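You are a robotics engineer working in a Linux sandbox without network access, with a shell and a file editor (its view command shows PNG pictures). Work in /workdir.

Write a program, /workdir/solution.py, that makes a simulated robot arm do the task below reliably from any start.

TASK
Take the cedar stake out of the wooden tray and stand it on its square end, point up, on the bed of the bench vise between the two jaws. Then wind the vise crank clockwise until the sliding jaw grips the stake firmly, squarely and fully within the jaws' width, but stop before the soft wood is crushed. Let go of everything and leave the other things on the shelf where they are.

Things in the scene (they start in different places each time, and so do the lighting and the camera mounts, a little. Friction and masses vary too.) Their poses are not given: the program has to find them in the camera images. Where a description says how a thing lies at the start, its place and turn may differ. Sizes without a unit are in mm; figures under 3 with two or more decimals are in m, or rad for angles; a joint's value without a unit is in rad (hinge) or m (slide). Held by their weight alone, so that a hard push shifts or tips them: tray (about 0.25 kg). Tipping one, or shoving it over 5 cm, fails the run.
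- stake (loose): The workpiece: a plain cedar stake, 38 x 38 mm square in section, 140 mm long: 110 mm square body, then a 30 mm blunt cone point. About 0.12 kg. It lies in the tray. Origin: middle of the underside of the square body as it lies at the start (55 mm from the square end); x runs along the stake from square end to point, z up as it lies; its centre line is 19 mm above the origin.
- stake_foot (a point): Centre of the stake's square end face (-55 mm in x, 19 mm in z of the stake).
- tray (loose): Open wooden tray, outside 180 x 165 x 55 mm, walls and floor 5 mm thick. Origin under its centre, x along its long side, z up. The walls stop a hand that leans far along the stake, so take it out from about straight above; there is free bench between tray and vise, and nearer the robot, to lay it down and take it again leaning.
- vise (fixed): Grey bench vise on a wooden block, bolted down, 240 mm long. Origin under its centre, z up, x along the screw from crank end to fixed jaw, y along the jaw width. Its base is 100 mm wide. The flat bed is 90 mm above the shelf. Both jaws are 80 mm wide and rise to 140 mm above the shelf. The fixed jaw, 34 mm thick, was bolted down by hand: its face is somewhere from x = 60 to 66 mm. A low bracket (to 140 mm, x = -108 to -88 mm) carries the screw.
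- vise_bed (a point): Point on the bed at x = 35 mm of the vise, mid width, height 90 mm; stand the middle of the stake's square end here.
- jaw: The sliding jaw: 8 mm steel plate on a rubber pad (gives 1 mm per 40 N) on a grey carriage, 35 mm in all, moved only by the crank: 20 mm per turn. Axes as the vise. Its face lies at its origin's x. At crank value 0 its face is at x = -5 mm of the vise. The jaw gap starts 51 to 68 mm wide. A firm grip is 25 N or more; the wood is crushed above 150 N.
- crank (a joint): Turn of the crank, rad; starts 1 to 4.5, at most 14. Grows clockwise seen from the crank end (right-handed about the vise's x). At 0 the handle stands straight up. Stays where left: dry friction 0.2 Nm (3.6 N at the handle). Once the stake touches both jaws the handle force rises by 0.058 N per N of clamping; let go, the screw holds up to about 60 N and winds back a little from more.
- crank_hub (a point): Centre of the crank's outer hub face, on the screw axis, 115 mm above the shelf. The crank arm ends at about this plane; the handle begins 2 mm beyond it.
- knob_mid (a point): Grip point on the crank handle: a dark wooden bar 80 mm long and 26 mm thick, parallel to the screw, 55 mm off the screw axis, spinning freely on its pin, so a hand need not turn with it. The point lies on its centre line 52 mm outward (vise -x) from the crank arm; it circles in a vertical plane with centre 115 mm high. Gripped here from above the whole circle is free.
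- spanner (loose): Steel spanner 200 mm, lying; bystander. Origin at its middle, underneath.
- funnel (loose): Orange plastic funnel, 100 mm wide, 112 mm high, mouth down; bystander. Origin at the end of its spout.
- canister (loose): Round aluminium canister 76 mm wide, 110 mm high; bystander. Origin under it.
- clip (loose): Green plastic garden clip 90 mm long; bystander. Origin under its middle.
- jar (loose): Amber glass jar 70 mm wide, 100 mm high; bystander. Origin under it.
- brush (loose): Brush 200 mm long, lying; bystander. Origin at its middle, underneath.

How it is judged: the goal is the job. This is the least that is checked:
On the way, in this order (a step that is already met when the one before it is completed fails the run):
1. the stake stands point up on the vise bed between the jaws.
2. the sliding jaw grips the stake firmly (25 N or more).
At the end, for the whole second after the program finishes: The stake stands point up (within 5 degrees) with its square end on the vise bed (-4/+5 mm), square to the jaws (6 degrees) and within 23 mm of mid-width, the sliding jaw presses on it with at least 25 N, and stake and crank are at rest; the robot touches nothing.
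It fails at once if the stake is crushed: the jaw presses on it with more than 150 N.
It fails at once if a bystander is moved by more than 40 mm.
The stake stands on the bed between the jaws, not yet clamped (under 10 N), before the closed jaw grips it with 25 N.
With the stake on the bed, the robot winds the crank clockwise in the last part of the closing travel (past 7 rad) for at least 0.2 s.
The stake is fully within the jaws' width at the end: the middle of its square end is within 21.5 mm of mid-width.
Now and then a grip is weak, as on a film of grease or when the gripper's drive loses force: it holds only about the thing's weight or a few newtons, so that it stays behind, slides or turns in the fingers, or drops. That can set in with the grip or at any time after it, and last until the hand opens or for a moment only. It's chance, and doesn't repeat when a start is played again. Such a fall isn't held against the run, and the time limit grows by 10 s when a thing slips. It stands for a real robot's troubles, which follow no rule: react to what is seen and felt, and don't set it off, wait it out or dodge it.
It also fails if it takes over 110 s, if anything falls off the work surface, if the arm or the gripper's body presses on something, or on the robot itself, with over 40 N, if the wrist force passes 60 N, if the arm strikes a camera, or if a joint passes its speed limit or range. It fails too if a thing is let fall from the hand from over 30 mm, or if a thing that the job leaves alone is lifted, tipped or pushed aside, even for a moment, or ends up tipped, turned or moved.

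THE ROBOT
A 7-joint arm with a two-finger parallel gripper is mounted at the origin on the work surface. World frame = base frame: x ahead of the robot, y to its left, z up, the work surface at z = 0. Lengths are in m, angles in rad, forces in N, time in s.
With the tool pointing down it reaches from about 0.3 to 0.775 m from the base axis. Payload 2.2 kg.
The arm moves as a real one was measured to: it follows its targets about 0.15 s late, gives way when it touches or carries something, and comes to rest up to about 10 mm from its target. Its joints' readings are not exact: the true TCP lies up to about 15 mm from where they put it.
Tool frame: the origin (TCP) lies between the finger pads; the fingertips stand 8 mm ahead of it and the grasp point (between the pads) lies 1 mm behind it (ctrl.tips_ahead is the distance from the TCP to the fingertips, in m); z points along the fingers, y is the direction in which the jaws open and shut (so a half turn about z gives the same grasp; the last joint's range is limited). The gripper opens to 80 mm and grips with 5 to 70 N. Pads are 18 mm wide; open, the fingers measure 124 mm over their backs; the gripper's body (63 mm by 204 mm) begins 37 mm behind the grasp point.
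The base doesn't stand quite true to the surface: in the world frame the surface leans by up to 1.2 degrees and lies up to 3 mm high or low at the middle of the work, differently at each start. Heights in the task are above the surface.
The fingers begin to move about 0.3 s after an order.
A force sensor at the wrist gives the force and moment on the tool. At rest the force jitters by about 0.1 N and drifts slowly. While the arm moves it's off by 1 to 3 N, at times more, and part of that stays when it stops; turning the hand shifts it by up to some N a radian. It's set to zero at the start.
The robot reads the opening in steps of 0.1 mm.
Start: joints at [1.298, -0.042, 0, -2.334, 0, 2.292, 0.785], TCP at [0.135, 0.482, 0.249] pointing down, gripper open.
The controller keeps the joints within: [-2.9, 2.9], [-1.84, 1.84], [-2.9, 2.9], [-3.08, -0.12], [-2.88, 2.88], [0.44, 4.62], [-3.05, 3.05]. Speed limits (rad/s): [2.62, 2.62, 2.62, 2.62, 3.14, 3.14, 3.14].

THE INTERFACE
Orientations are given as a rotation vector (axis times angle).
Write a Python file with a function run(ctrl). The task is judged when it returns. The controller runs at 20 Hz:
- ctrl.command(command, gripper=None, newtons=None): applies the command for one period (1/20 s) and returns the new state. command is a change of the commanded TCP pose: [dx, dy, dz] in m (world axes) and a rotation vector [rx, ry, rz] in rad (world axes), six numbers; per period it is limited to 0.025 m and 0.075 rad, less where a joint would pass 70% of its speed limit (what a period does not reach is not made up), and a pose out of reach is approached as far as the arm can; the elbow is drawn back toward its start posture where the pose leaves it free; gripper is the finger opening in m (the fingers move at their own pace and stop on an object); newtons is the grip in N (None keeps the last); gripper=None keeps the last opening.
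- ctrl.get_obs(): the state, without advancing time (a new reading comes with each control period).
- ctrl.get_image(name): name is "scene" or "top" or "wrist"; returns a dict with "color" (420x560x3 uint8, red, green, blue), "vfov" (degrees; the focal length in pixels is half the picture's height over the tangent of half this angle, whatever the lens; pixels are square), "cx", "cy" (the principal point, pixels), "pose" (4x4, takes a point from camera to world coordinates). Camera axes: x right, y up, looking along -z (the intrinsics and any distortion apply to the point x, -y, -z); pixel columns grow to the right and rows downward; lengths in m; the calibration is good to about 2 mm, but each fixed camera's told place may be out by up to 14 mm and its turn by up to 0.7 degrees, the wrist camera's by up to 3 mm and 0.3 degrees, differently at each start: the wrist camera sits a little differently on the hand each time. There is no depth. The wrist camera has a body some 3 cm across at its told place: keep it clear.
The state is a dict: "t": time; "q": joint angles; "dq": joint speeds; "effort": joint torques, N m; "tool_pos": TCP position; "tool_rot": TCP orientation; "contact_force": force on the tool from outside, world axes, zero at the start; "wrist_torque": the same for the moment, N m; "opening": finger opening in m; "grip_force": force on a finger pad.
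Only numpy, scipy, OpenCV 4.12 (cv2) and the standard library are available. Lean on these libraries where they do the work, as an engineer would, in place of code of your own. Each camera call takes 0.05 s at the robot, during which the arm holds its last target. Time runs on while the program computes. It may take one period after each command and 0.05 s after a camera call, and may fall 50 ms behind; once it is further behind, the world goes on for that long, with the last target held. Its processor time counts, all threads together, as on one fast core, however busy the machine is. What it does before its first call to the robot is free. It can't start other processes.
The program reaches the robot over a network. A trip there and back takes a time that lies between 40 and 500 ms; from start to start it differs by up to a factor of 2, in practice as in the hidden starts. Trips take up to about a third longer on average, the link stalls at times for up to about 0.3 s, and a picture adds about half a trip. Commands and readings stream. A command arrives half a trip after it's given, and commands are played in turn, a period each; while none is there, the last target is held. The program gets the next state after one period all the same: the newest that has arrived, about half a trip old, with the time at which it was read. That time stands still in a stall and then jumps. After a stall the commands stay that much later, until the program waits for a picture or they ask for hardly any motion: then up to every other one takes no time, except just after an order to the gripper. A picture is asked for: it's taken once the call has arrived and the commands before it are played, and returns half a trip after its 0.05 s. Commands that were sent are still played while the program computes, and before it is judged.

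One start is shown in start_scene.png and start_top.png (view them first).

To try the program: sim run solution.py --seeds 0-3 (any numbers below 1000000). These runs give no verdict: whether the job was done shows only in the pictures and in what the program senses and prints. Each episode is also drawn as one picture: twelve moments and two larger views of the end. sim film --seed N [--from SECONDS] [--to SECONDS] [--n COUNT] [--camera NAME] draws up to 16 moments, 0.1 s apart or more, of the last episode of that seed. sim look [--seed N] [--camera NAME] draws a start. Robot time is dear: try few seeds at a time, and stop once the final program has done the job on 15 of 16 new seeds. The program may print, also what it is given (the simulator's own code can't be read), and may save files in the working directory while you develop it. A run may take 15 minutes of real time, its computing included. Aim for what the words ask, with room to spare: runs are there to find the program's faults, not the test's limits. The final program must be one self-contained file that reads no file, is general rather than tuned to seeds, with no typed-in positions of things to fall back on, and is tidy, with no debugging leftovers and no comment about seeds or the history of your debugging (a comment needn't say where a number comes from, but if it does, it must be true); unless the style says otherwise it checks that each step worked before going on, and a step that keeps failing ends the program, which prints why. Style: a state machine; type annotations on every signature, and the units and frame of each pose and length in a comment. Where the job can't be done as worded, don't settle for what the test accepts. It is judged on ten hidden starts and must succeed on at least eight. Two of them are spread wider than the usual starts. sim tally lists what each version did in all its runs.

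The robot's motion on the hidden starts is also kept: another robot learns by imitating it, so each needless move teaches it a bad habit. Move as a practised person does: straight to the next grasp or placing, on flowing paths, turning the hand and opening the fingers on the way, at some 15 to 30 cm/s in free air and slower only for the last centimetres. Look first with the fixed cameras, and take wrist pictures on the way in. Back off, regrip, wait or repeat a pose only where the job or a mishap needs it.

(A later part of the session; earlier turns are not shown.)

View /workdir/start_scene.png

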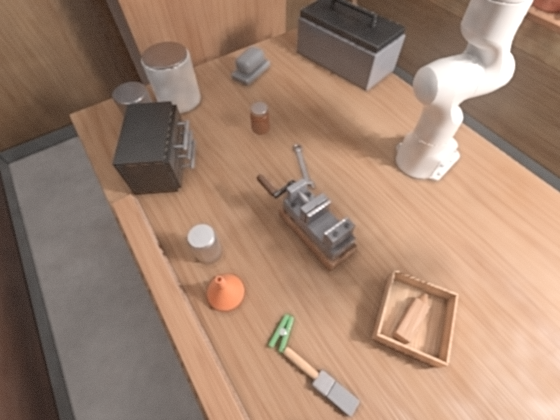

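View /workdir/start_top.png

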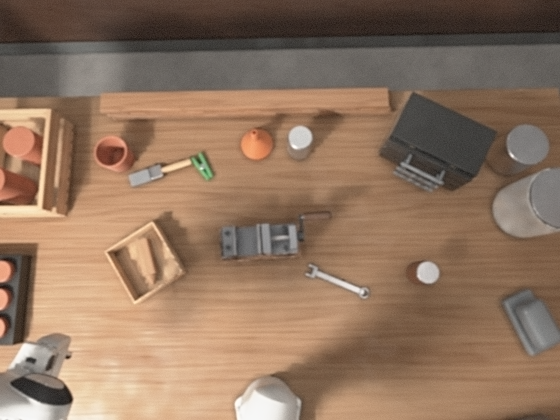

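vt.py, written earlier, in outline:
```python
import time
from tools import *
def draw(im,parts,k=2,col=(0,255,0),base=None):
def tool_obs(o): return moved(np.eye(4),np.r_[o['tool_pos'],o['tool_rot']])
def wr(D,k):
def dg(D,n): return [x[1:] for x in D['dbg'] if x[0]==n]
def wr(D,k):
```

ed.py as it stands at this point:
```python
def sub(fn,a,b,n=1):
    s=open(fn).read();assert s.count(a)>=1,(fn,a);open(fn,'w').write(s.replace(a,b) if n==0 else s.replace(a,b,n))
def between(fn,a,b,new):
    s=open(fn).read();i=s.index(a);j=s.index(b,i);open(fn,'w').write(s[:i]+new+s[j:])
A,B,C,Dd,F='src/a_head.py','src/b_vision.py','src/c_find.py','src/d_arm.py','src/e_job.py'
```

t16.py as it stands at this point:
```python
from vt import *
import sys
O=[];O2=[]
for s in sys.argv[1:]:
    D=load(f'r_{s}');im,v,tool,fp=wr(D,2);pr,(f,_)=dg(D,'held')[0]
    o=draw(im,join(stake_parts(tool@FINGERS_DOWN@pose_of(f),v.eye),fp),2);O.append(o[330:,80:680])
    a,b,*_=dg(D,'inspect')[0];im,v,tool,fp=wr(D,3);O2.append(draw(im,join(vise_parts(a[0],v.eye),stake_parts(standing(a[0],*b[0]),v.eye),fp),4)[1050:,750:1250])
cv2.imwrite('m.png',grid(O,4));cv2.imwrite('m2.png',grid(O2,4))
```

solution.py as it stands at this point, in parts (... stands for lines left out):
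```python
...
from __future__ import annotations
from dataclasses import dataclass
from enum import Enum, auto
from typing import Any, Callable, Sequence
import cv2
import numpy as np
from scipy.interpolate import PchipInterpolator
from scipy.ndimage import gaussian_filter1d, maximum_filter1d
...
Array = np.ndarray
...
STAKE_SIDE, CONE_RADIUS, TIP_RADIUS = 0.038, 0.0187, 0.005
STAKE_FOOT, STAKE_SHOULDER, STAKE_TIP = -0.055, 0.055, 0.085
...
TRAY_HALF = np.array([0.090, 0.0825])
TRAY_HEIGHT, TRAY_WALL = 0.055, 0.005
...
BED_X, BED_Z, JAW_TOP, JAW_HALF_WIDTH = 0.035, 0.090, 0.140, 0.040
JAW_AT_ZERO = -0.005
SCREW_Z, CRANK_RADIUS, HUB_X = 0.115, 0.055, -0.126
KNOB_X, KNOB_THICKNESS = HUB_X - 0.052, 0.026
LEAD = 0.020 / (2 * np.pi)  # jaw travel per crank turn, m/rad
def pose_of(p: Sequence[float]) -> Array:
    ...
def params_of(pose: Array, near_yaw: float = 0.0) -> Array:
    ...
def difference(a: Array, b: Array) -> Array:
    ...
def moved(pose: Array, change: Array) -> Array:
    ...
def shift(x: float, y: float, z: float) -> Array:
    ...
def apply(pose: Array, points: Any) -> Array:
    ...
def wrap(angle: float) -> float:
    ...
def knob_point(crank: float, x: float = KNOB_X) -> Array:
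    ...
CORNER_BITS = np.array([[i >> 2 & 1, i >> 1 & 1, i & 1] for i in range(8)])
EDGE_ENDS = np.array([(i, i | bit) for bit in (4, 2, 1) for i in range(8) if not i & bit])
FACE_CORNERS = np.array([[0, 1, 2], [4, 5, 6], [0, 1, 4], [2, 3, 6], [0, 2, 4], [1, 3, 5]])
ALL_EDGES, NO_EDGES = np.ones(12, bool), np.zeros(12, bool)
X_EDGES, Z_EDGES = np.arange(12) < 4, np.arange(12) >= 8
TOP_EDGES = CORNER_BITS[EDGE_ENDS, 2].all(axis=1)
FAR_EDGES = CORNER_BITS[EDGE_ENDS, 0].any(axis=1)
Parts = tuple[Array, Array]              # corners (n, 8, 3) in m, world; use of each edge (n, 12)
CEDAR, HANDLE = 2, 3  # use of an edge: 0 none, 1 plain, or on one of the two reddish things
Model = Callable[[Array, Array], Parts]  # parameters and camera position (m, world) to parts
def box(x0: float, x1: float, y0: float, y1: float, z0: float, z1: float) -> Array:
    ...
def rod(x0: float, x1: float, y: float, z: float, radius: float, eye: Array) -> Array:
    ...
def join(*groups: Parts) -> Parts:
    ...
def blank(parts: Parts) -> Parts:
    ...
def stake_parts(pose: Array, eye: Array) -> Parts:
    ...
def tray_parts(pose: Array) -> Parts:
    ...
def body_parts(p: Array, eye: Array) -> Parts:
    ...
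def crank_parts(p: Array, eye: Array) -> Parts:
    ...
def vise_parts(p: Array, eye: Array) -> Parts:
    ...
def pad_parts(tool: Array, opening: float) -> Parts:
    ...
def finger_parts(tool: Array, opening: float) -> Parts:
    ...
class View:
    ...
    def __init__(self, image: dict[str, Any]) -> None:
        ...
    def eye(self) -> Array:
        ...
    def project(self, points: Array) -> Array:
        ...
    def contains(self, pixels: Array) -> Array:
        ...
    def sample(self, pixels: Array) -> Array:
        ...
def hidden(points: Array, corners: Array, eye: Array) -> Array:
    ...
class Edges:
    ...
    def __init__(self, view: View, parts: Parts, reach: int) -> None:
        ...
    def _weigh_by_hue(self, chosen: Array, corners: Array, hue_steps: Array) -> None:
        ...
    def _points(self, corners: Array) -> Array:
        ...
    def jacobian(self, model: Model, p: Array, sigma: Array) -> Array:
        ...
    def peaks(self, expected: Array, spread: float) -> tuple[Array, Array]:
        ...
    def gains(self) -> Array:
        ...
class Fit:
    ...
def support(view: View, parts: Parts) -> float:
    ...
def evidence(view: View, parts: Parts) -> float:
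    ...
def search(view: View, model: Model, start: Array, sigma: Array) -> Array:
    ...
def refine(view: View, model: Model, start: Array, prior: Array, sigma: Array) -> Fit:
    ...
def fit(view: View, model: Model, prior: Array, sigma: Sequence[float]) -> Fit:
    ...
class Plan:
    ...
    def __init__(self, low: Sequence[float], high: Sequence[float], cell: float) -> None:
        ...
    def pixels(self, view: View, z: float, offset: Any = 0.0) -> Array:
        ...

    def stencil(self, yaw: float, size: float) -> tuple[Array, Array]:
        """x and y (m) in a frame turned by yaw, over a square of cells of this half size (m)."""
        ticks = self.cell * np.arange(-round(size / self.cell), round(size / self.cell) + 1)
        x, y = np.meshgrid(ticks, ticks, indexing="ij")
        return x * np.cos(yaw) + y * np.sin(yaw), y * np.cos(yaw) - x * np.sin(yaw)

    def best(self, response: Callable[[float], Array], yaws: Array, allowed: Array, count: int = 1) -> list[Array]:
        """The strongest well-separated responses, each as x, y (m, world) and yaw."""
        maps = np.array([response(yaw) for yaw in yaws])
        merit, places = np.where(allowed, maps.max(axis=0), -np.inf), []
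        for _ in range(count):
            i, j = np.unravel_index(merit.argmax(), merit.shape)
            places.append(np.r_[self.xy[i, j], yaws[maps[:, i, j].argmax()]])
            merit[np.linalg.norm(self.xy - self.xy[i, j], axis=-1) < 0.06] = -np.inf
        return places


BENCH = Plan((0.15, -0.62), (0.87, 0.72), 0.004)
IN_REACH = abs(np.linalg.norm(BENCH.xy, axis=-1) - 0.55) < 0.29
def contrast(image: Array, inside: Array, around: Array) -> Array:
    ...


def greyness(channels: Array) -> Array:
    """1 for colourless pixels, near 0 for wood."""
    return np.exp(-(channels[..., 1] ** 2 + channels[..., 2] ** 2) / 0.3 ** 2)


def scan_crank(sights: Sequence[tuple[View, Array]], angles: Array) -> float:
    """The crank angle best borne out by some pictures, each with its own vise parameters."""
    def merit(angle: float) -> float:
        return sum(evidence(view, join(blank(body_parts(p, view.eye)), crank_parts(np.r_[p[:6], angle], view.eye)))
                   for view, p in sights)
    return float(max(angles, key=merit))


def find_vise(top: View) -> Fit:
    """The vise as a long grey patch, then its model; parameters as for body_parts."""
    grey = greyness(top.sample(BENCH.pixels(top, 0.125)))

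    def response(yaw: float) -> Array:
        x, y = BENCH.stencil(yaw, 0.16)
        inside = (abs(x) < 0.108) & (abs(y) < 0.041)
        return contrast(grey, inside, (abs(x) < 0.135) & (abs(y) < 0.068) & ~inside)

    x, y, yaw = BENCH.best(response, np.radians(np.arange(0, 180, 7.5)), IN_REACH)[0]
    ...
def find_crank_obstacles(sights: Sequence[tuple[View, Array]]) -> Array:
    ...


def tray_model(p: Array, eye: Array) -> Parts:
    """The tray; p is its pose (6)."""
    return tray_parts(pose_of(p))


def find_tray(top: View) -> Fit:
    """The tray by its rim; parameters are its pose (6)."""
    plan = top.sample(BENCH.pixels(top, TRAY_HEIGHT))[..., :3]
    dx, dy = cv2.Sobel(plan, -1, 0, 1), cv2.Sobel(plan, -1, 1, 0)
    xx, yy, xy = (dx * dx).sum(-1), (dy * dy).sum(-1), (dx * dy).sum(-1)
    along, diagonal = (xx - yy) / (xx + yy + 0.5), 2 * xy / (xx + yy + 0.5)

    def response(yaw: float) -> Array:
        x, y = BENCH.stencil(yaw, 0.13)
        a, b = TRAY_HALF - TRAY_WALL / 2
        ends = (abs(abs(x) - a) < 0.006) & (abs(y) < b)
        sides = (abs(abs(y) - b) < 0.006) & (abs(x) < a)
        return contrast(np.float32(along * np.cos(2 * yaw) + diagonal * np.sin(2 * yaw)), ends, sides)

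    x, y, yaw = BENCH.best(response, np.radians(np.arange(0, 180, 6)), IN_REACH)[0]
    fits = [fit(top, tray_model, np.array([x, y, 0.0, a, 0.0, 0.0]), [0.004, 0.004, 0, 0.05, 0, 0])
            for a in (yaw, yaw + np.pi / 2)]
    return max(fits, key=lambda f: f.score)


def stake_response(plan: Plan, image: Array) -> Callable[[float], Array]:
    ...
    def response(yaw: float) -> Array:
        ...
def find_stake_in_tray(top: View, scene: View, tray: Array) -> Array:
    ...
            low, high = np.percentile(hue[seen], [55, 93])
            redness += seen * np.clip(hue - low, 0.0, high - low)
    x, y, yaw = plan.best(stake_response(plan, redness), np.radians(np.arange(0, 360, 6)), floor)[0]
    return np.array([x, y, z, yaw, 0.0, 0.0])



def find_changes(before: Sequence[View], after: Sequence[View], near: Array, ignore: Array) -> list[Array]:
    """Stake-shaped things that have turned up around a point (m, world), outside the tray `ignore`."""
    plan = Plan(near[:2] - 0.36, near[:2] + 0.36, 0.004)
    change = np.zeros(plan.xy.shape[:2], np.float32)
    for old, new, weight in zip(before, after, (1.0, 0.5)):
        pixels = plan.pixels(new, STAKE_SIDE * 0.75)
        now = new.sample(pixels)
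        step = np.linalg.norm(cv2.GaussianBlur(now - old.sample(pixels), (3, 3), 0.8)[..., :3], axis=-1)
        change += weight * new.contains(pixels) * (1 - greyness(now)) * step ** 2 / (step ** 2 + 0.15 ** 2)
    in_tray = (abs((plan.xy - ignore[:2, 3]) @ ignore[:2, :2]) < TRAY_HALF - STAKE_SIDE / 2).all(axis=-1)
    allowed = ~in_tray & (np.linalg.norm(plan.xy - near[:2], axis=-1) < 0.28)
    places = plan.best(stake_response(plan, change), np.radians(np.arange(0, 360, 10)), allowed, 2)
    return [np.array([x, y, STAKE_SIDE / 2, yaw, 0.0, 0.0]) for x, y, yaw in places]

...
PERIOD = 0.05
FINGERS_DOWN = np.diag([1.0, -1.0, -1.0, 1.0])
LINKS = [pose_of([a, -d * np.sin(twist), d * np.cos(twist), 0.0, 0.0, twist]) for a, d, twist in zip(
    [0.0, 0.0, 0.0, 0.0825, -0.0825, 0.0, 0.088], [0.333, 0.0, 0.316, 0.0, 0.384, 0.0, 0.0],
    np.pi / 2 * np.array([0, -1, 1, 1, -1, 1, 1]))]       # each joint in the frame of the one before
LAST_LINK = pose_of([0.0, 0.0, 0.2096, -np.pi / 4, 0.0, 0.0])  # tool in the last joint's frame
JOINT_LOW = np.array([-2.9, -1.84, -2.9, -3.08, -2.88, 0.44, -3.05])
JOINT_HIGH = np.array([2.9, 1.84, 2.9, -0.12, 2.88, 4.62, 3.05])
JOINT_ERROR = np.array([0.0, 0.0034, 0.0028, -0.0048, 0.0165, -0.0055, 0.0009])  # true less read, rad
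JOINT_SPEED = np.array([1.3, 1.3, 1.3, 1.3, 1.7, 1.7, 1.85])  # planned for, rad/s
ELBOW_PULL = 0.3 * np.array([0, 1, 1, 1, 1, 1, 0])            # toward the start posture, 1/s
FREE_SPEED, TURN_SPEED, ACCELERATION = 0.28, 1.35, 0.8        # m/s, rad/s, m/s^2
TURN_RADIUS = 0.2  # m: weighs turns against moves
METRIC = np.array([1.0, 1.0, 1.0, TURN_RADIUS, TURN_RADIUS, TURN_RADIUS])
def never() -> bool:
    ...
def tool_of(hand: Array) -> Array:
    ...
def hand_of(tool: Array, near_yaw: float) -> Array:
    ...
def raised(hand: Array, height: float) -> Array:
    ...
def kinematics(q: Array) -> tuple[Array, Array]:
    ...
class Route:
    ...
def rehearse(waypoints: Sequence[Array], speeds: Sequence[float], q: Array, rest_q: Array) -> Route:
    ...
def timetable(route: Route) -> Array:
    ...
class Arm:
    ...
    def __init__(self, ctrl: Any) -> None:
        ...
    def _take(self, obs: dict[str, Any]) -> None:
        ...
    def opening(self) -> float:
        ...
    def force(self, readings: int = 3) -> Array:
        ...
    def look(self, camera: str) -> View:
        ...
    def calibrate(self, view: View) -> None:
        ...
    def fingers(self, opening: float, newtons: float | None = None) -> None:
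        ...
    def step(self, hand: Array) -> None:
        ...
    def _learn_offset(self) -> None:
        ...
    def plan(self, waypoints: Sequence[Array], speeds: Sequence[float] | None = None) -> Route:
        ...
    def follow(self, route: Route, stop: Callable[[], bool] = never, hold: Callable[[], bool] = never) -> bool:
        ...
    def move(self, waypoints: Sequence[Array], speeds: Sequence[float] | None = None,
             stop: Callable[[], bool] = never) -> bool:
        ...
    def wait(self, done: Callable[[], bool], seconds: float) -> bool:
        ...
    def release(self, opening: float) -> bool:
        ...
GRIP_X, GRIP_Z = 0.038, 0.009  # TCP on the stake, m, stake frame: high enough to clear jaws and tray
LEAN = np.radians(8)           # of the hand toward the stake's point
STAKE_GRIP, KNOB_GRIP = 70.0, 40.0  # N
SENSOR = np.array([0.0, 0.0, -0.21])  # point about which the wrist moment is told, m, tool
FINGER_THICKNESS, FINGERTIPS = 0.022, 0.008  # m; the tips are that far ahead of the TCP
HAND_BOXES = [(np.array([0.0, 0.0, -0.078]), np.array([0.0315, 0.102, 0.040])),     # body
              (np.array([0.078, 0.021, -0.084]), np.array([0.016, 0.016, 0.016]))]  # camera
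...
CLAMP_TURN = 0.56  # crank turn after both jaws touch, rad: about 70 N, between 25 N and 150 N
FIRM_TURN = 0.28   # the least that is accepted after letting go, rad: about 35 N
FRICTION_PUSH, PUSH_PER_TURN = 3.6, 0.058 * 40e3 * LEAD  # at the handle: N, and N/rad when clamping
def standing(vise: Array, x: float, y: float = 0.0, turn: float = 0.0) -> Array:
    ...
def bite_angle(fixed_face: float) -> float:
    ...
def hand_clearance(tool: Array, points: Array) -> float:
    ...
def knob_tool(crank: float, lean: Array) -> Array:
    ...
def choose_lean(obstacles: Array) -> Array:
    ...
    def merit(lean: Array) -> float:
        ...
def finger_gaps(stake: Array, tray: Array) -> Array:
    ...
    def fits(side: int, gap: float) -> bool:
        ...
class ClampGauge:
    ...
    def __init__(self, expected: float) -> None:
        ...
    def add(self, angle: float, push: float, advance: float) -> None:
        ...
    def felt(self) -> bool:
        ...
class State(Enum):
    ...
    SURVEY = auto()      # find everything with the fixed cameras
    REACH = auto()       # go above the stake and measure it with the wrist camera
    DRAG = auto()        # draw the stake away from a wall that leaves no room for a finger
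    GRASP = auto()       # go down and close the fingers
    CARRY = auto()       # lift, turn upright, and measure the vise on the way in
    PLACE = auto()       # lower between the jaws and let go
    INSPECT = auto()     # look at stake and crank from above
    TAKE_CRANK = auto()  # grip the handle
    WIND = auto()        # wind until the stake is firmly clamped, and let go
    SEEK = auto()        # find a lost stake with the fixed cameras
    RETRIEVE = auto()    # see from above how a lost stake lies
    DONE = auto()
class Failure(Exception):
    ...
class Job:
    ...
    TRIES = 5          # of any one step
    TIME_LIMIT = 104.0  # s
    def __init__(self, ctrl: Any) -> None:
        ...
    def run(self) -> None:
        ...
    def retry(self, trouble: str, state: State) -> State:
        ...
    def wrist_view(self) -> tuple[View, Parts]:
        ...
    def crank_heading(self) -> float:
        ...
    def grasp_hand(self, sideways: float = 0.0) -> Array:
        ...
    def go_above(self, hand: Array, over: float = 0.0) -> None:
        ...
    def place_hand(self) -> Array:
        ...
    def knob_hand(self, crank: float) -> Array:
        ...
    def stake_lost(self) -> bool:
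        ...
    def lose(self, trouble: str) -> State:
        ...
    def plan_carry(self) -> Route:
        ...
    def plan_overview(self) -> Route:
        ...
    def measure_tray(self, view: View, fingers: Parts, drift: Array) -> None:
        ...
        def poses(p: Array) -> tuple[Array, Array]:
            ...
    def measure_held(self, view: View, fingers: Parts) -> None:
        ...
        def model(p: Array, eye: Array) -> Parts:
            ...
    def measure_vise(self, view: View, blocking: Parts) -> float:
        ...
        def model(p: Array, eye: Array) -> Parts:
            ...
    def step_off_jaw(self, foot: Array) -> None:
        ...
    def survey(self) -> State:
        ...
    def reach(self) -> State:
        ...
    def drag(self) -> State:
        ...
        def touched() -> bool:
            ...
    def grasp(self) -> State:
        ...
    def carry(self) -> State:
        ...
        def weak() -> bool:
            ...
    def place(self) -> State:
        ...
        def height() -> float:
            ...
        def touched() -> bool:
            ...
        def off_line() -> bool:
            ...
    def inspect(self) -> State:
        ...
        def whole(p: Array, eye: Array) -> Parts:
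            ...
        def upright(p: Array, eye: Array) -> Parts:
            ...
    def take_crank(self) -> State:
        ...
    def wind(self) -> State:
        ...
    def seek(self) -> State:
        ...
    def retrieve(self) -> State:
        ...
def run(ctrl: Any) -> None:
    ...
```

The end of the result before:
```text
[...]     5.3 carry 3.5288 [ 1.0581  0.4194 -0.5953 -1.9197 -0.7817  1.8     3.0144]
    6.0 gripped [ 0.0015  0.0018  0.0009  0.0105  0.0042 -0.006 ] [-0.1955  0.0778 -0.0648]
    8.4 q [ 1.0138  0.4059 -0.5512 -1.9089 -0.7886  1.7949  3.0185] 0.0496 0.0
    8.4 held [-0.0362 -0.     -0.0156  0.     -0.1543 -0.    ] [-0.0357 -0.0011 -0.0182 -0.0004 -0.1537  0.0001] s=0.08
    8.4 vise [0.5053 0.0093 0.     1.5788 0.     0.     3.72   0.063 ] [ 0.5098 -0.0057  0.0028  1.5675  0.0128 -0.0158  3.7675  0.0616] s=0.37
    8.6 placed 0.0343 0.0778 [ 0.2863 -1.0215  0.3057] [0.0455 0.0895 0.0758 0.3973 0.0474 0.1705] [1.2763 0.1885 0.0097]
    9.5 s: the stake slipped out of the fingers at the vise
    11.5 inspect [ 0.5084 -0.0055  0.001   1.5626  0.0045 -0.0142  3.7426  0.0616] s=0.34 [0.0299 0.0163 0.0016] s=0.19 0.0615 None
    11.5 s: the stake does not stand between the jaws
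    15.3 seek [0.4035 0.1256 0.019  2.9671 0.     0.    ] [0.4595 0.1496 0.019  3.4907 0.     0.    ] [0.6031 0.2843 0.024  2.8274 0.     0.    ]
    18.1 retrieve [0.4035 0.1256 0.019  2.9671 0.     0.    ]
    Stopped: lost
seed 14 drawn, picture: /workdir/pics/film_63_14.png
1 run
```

```bash
cd /workdir && cat > t30.py <<'E'
from vt import *
import sys
O=[]
for s in sys.argv[1:]:
    D=load('r_'+s);I=D['im'];top=[x[2] for x in I if x[1]=='top'];sc=[x[2] for x in I if x[1]=='scene']
    a,b=View(top[0]),View(top[-1]);d=np.linalg.norm(cv2.GaussianBlur(a.channels-b.channels,(3,3),.8)[...,:3],axis=-1)
    o=top[-1]['color'][...,::-1].copy()
    for g,c in zip(dg(D,'seek')[0],((0,0,255),(0,255,0),(255,0,0))):
        P=b.project(apply(pose_of(g),[[-.055,0,0],[.085,0,0]])).astype(int);cv2.arrowedLine(o,tuple(P[0]),tuple(P[1]),c)
    O+=[o,cv2.cvtColor(np.uint8(np.clip(d*500,0,255)),cv2.COLOR_GRAY2BGR),sc[-1]['color'][...,::-1],I[-1][2]['color'][...,::-1]]
cv2.imwrite('m.png',grid(O,4))
E
python3 t30.py 13 14; sim film --seed 12 --from 5.5 --to 13 --n 12 --camera scene
```

View /workdir/m.png

```text
picture: /workdir/pics/part_2_12.png
```

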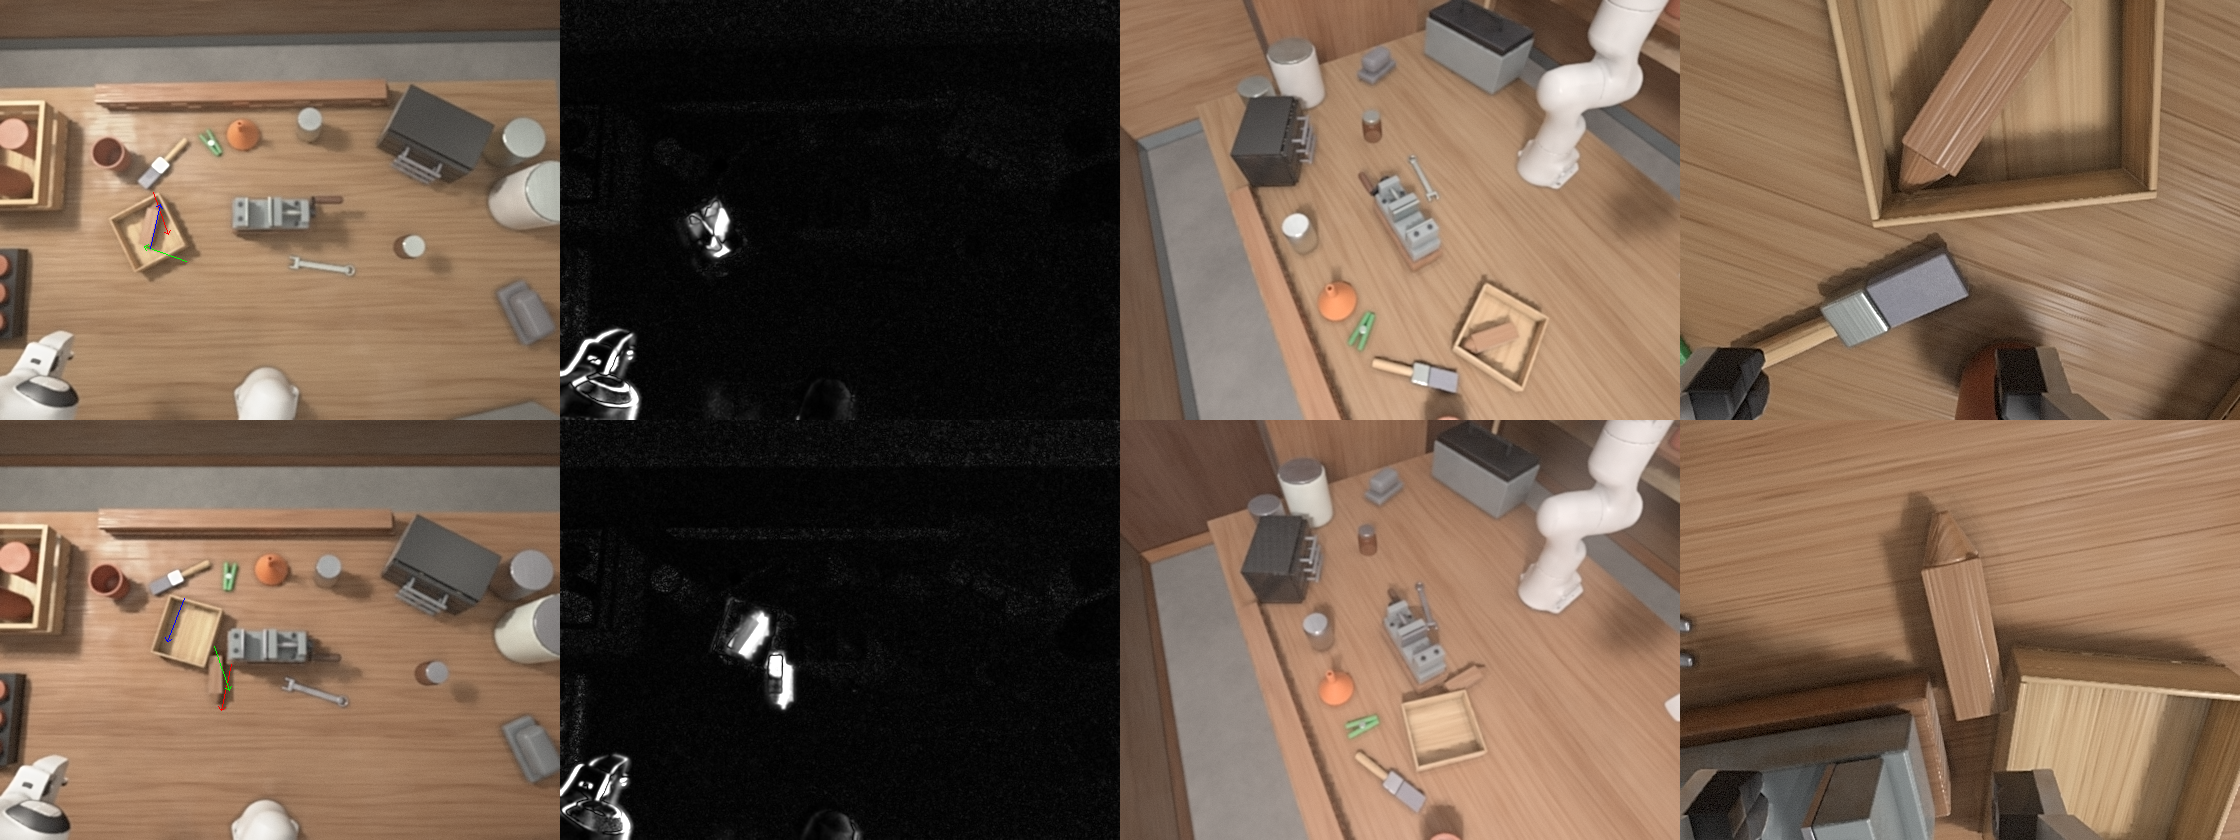

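```bash
cd /workdir && python3 - <<'E'
from ed import *
between(C,'def find_tray(','    def response(yaw','''def edge_field(plan: Array) -> Callable[[float], Array]:
    """For a plan image: how clearly each cell lies on an edge across a direction, less along it."""
    dx, dy = cv2.Sobel(plan[..., :3], -1, 0, 1), cv2.Sobel(plan[..., :3], -1, 1, 0)
    xx, yy, xy = (dx * dx).sum(-1), (dy * dy).sum(-1), (dx * dy).sum(-1)
    along, diagonal = (xx - yy) / (xx + yy + 0.5), 2 * xy / (xx + yy + 0.5)
    return lambda yaw: np.float32(along * np.cos(2 * yaw) + diagonal * np.sin(2 * yaw))


def find_tray(top: View) -> Fit:
    """The tray by its rim; parameters are its pose (6)."""
    across = edge_field(top.sample(BENCH.pixels(top, TRAY_HEIGHT)))

''')
sub(C,"contrast(np.float32(along * np.cos(2 * yaw) + diagonal * np.sin(2 * yaw)), ends, sides)","contrast(across(yaw), ends, sides)")
sub(C,"count: int = 1) -> list[Array]:","count: int = 1) -> list[Array]:")
sub(C,"axis=-1) < 0.06] = -np.inf","axis=-1) < 0.025] = -np.inf")
s=open(C).read();s=s[:s.index('def find_changes')]+'''def find_change(before: Sequence[View], after: Sequence[View], near: Array, tray: Array) -> Array | None:
    """A stake that has turned up around a point (m, world) outside a tray (pose), as a rough pose (6)."""
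    plan = Plan(near[:2] - 0.36, near[:2] + 0.36, 0.004)
    change = np.zeros(plan.xy.shape[:2], np.float32)
    for old, new in zip(before, after):
        pixels = plan.pixels(new, STAKE_SIDE)
        now = new.sample(pixels)
        step = np.linalg.norm(cv2.GaussianBlur(now - old.sample(pixels), (3, 3), 0.8)[..., :3], axis=-1)
        change += 0.5 * new.contains(pixels) * (1 - greyness(now)) * step ** 4 / (step ** 4 + 0.1 ** 4)
    outside = (abs((plan.xy - tray[:2, 3]) @ tray[:2, :2]) > TRAY_HALF + 0.015).any(axis=-1)
    response = stake_response(plan, change * outside)
    close = np.linalg.norm(plan.xy - near[:2], axis=-1) < 0.3
    x, y, yaw = plan.best(response, np.radians(np.arange(0, 360, 15)), close)[0]
    dbg('change', response(yaw)[close].max())
    return np.array([x, y, STAKE_SIDE / 2, yaw, 0.0, 0.0]) if response(yaw)[close].max() > 0.12 else None


def find_stake_anyhow(view: View, guess: Array, blocking: Parts, heading: float) -> Fit:
    """The stake's pose (6) in a wrist picture, within some 7 cm of a guessed pose (6).

    It may lie, lean on a rim, or stand; if it stands, its yaw is taken near `heading`.
    """
    def model(p: Array, eye: Array) -> Parts:
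        return join(stake_parts(pose_of(p), eye), blocking)

    plan = Plan(guess[:2] - 0.17, guess[:2] + 0.17, 0.003)
    close = np.linalg.norm(plan.xy - guess[:2], axis=-1) < 0.075
    yaws = np.radians(np.arange(0, 360, 7.5))
    starts = [guess]
    for z, pitches in ((0.021, [0.0]), (0.045, [-0.4, 0.4]), (0.075, [0.0]), (0.16, [0.0])):
        pixels = plan.pixels(view, z + STAKE_SIDE / 2)
        image, seen = view.sample(pixels), view.contains(pixels)
        across = edge_field(cv2.GaussianBlur(image, (3, 3), 0.7))
        redness = stake_response(plan, np.float32(np.clip(image[..., 3], 0.42, 0.62) * (1 - greyness(image))))

        def response(yaw: float) -> Array:
            x, y = plan.stencil(yaw, 0.09)
            ends = (abs(abs(x) - STAKE_SHOULDER) < 0.003) & (abs(y) < STAKE_SIDE / 2)
            sides = (abs(abs(y) - STAKE_SIDE / 2) < 0.003) & (abs(x) < STAKE_SHOULDER)
            return contrast(across(yaw) * seen, ends, sides) + 4 * redness(yaw)

        for x, y, yaw in plan.best(response, yaws, close, 2):
            starts += [np.array([x, y, z, yaw + turn, pitch, 0.0]) for turn in (0, np.pi) for pitch in pitches]
    for floor in (0.003, BED_Z):
        starts += [np.array([*guess[:2], floor - STAKE_FOOT, heading + turn, -np.pi / 2, 0.0]) for turn in (-0.5, 0, 0.5)]
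    fits = [fit(view, model, p, [0.008, 0.008, 0.008, 0.1, 0.08 * (p[2] > 0.03), 0.0]) for p in starts]
    fits = sorted(fits, key=lambda f: -evidence(view, model(f.p, view.eye)))[:4]
    fits = [fit(view, model, f.p, [0.004, 0.004, 0.006, 0.03, 0.06, 0.08]) for f in fits]
    dbg('anyhow', *[(f.p.round(3), round(f.score, 2), round(evidence(view, model(f.p, view.eye)), 1)) for f in fits])
    return max(fits, key=lambda f: evidence(view, model(f.p, view.eye)))
''';open(C,'w').write(s)
E
cat > t31.py <<'E'
from vt import *
def dbg(*a):
    if a[0]=='change':print(a)
O=[];rng=np.random.default_rng(0)
for s in list(range(13))+[15,13,14]:
    D=load(f'r_{s}')
    if s in(13,14):
        im,v,tool,fp=wr(D,-1);g=dg(D,'retrieve')[0][0];b=g
        I=D['im'];top=[View(x[2]) for x in I if x[1]=='top'];sc=[View(x[2]) for x in I if x[1]=='scene']
        print(find_change([top[0],sc[0]],[top[1],sc[1]],np.r_[.5,.2,0],pose_of(find_tray(top[0]).p)))
    else:
        im,v,tool,fp=wr(D,1);b=dg(D,'stake')[0][1][0];g=b+np.r_[rng.uniform(-.035,.035,2),0,rng.uniform(-3,3),0,0]
    t=time.time();f=find_stake_anyhow(v,g,fp,0.)
    print(s,((f.p-b)[:3]*1e3).round(),np.degrees(wrap(f.p-b)[3:]).round(),round(f.score,2),round(evidence(v,join(stake_parts(pose_of(f.p),v.eye),fp)),1),round(time.time()-t,2))
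    O.append(draw(im,join(stake_parts(pose_of(f.p),v.eye),fp),1))
cv2.imwrite('m.png',grid(O,4))
E
python3 t31.py; python3 t16.py 12 8 9 11
```

```text
0 [-1.  0. -1.] [-0.  1.  2.] 0.32 11.4 0.74
1 [-1.  1. -3.] [0. 2. 0.] 0.49 20.8 0.77
2 [-1. -0. -1.] [0. 1. 0.] 0.41 15.0 0.76
3 [ 0. -0.  1.] [-0. -1.  3.] 0.49 25.8 0.82
4 [ 0.  0. -1.] [-0.  0.  1.] 0.41 19.9 0.74
5 [-1. -0. -1.] [180.  -0.   1.] 0.39 17.6 0.76
6 [ 1.  1. -2.] [ 0.  2. -0.] 0.41 20.0 0.75
7 [-0.  0. -1.] [0. 1. 2.] 0.42 21.1 0.76
8 [-1.  0. -2.] [-0.  2.  1.] 0.27 11.1 0.78
9 [-2. -0. -3.] [ 0.  2. -2.] 0.27 8.7 0.83
10 [-0. -0.  0.] [180.  -0.  -1.] 0.45 21.5 0.78
11 [0. 1. 4.] [ 1.  3. -1.] 0.37 12.2 0.67
12 [ 0. -0.  0.] [ 0. -0. -1.] 0.44 17.3 0.78
15 [0. 0. 0.] [0. 0. 1.] 0.43 22.2 0.82
None
13 [-70.  10.   6.] [146.  -2.  -0.] 0.41 14.2 0.75
[0.42   0.132  0.019  0.2618 0.     0.    ]
14 [ 48. -48.  58.] [-14.   2.   0.] 0.21 6.5 0.74
```

```bash
cd /workdir && sed -i "s/    if a\[0\]=='change':print(a)/    if a[0]=='change' or s in (5,10,14):print(*a,sep='\\\\n   ')/" t31.py && python3 t31.py | grep -A4 'anyhow\|change'
```

View /workdir/m.png

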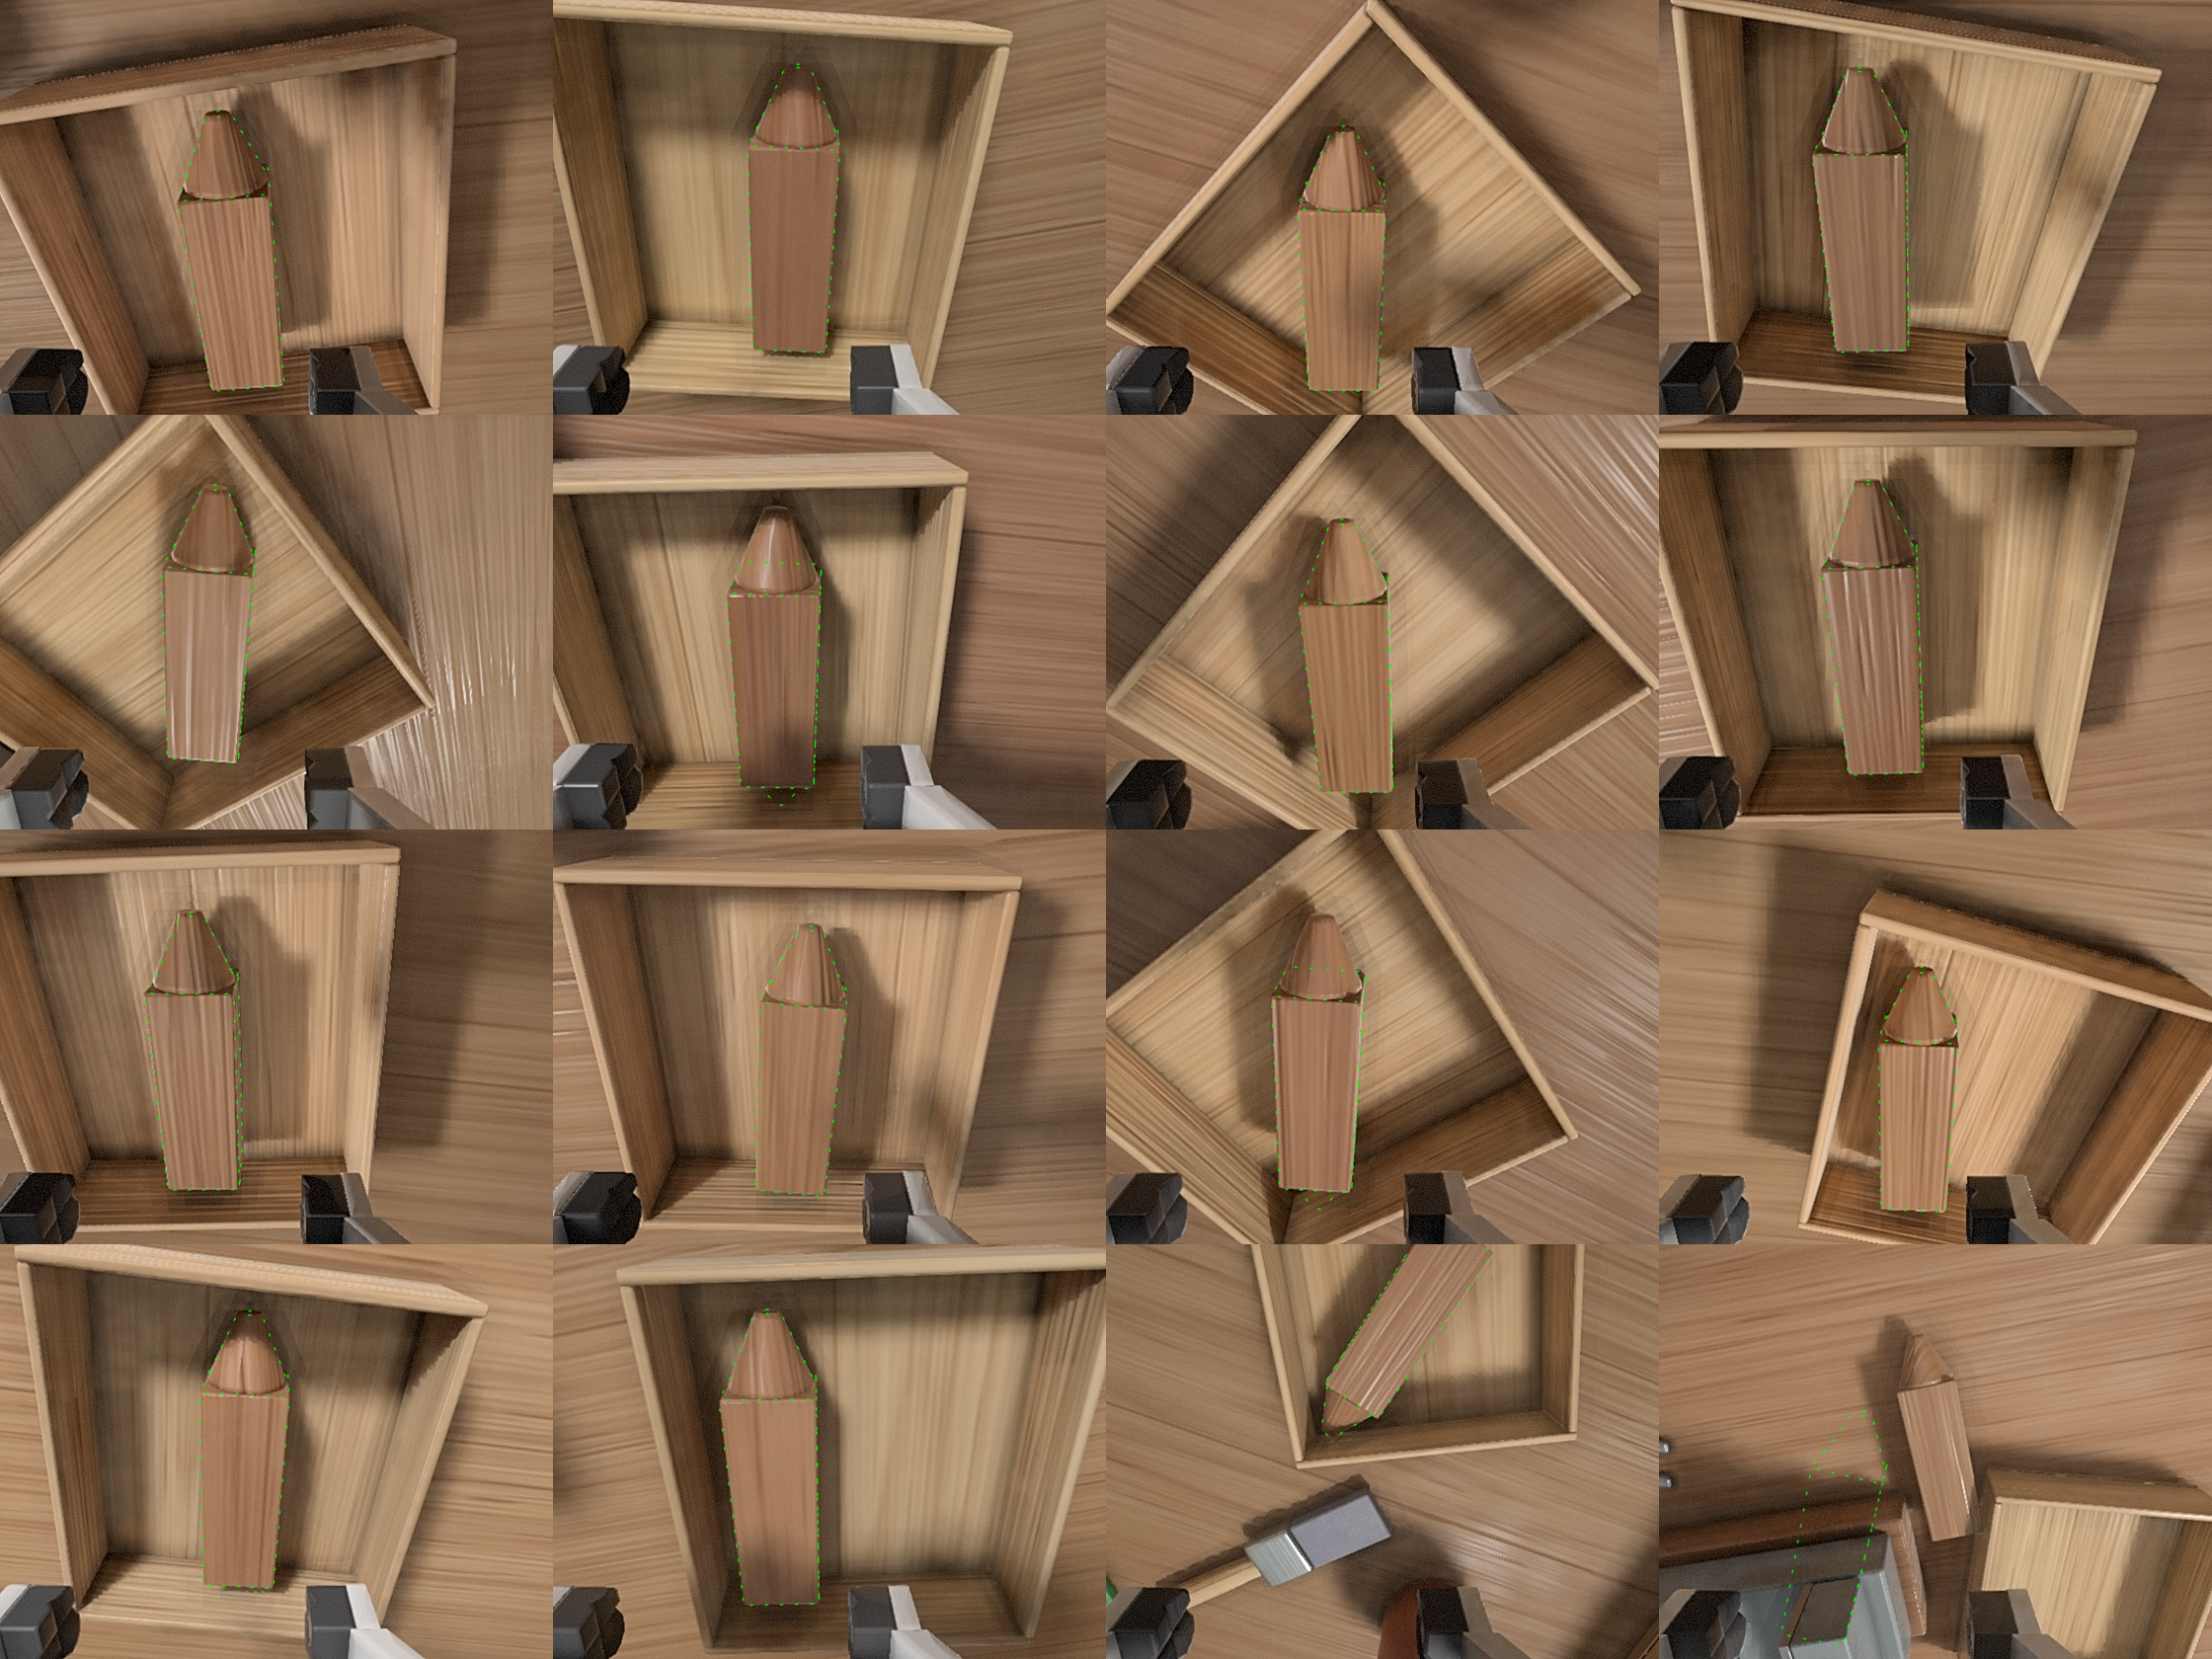

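```bash
cd /workdir && python3 - <<'E'
from ed import *
sub(C,'''def scan_crank(''','''def woodiness(view: View, stake: Array) -> float:
    """Share of wood-coloured pixels over the body of a stake at this pose, 0 to 1."""
    points = apply(stake, [[[x, y, y] for x in np.linspace(-0.045, 0.045, 10)] for y in (-0.008, 0.008)])
    return float(1 - greyness(view.sample(view.project(points))).mean())


def scan_crank(''')
sub(C,'''    plan = Plan(guess[:2] - 0.17''','''    def merit(found: Fit) -> float:
        corners, used = model(found.p, view.eye)
        point_only = used * (np.arange(len(used)) > 0)[:, None]
        pieces = evidence(view, (corners, used)) + 2 * evidence(view, (corners, point_only))
        return pieces * woodiness(view, pose_of(found.p)) ** 4

    plan = Plan(guess[:2] - 0.17''')
sub(C,"np.float32(np.clip(image[..., 3], 0.42, 0.62) * (1 - greyness(image))))","np.float32(np.clip(image[..., 3], 0.42, 0.62)))\n        wood = cv2.blur(np.float32(1 - greyness(image)), (13, 13)) > 0.9")
sub(C,"contrast(across(yaw) * seen, ends, sides) + 4 * redness(yaw)","contrast(across(yaw) * seen * wood, ends, sides) + 4 * redness(yaw)")
sub(C,"plan.best(response, yaws, close, 2)","plan.best(response, yaws, close & wood, 4 if z < 0.03 else 2)")
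sub(C,"sorted(fits, key=lambda f: -evidence(view, model(f.p, view.eye)))[:4]","sorted(fits, key=merit)[-4:]")
sub(C,"round(evidence(view, model(f.p, view.eye)), 1))","round(merit(f), 1))")
sub(C,"return max(fits, key=lambda f: evidence(view, model(f.p, view.eye)))","return max(fits, key=merit)")
E
sed -i 's/^def dbg(\*a):$/import vt\ndef dbg(*a):/; s/^O=\[\];rng/vt.dbg=dbg;O=[];rng/' t31.py; python3 t31.py
```

```text
0 [-0. -0. -0.] [0. 0. 2.] 0.31 14.4 0.95
1 [-1.  1. -3.] [0. 2. 0.] 0.49 20.7 0.87
2 [-1. -0. -1.] [0. 1. 0.] 0.41 15.0 0.88
3 [ 0. -0.  1.] [-0. -1.  3.] 0.49 25.8 0.93
4 [ 0.  0. -1.] [-0.  0.  1.] 0.41 19.9 0.98
anyhow
   (array([ 0.554,  0.345,  0.031,  3.208, -0.002,  0.01 ]), 0.39, 17.4)
   (array([ 0.59 ,  0.35 ,  0.023,  3.243, -0.181, -0.006]), 0.3, 12.6)
   (array([ 0.555,  0.346,  0.032,  0.067, -0.003,  0.018]), 0.42, 22.4)
   (array([0.555, 0.346, 0.031, 0.066, 0.   , 0.022]), 0.43, 23.1)
5 [-0.  0. -1.] [-0.  0.  1.] 0.43 17.2 0.86
6 [ 1.  1. -2.] [ 0.  2. -0.] 0.41 20.0 0.95
7 [-0.  0. -1.] [0. 1. 2.] 0.42 21.1 0.89
8 [-1.  0. -2.] [-0.  2.  1.] 0.27 11.1 0.9
9 [-2. -0. -3.] [ 0.  2. -2.] 0.27 8.7 0.92
anyhow
   (array([ 0.538,  0.288,  0.028,  6.758, -0.117, -0.007]), 0.39, 18.7)
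   (array([0.537, 0.287, 0.025, 3.608, 0.328, 0.013]), 0.35, 18.9)
   (array([ 0.541,  0.289,  0.029,  6.745, -0.007, -0.011]), 0.45, 21.0)
   (array([0.541, 0.289, 0.029, 3.603, 0.009, 0.025]), 0.49, 27.1)
10 [ 0. -0. -0.] [-0.  1.  1.] 0.49 20.1 0.88
11 [2. 1. 3.] [ 1.  3. -2.] 0.36 11.9 0.82
12 [ 0. -0.  0.] [ 0. -0. -1.] 0.44 17.3 0.94
15 [0. 0. 0.] [0. 0. 1.] 0.43 22.2 0.91
change
   0.008257734
None
13 [-70.  10.   6.] [146.  -2.  -0.] 0.41 14.2 0.87
change
   0.45261607
[0.42   0.132  0.019  0.2618 0.     0.    ]
anyhow
   (array([ 0.418,  0.079,  0.079,  4.654, -0.1  , -0.008]), 0.19, 4.5)
   (array([ 0.428,  0.149,  0.016,  3.174, -0.002,  0.013]), 0.23, 6.2)
   (array([ 0.376,  0.108,  0.152,  4.697, -0.026, -0.039]), 0.22, 8.2)
   (array([ 0.374,  0.089,  0.157,  4.68 , -0.061,  0.007]), 0.24, 9.7)
14 [-29. -37. 138.] [98. -3.  0.] 0.24 9.7 0.87
```

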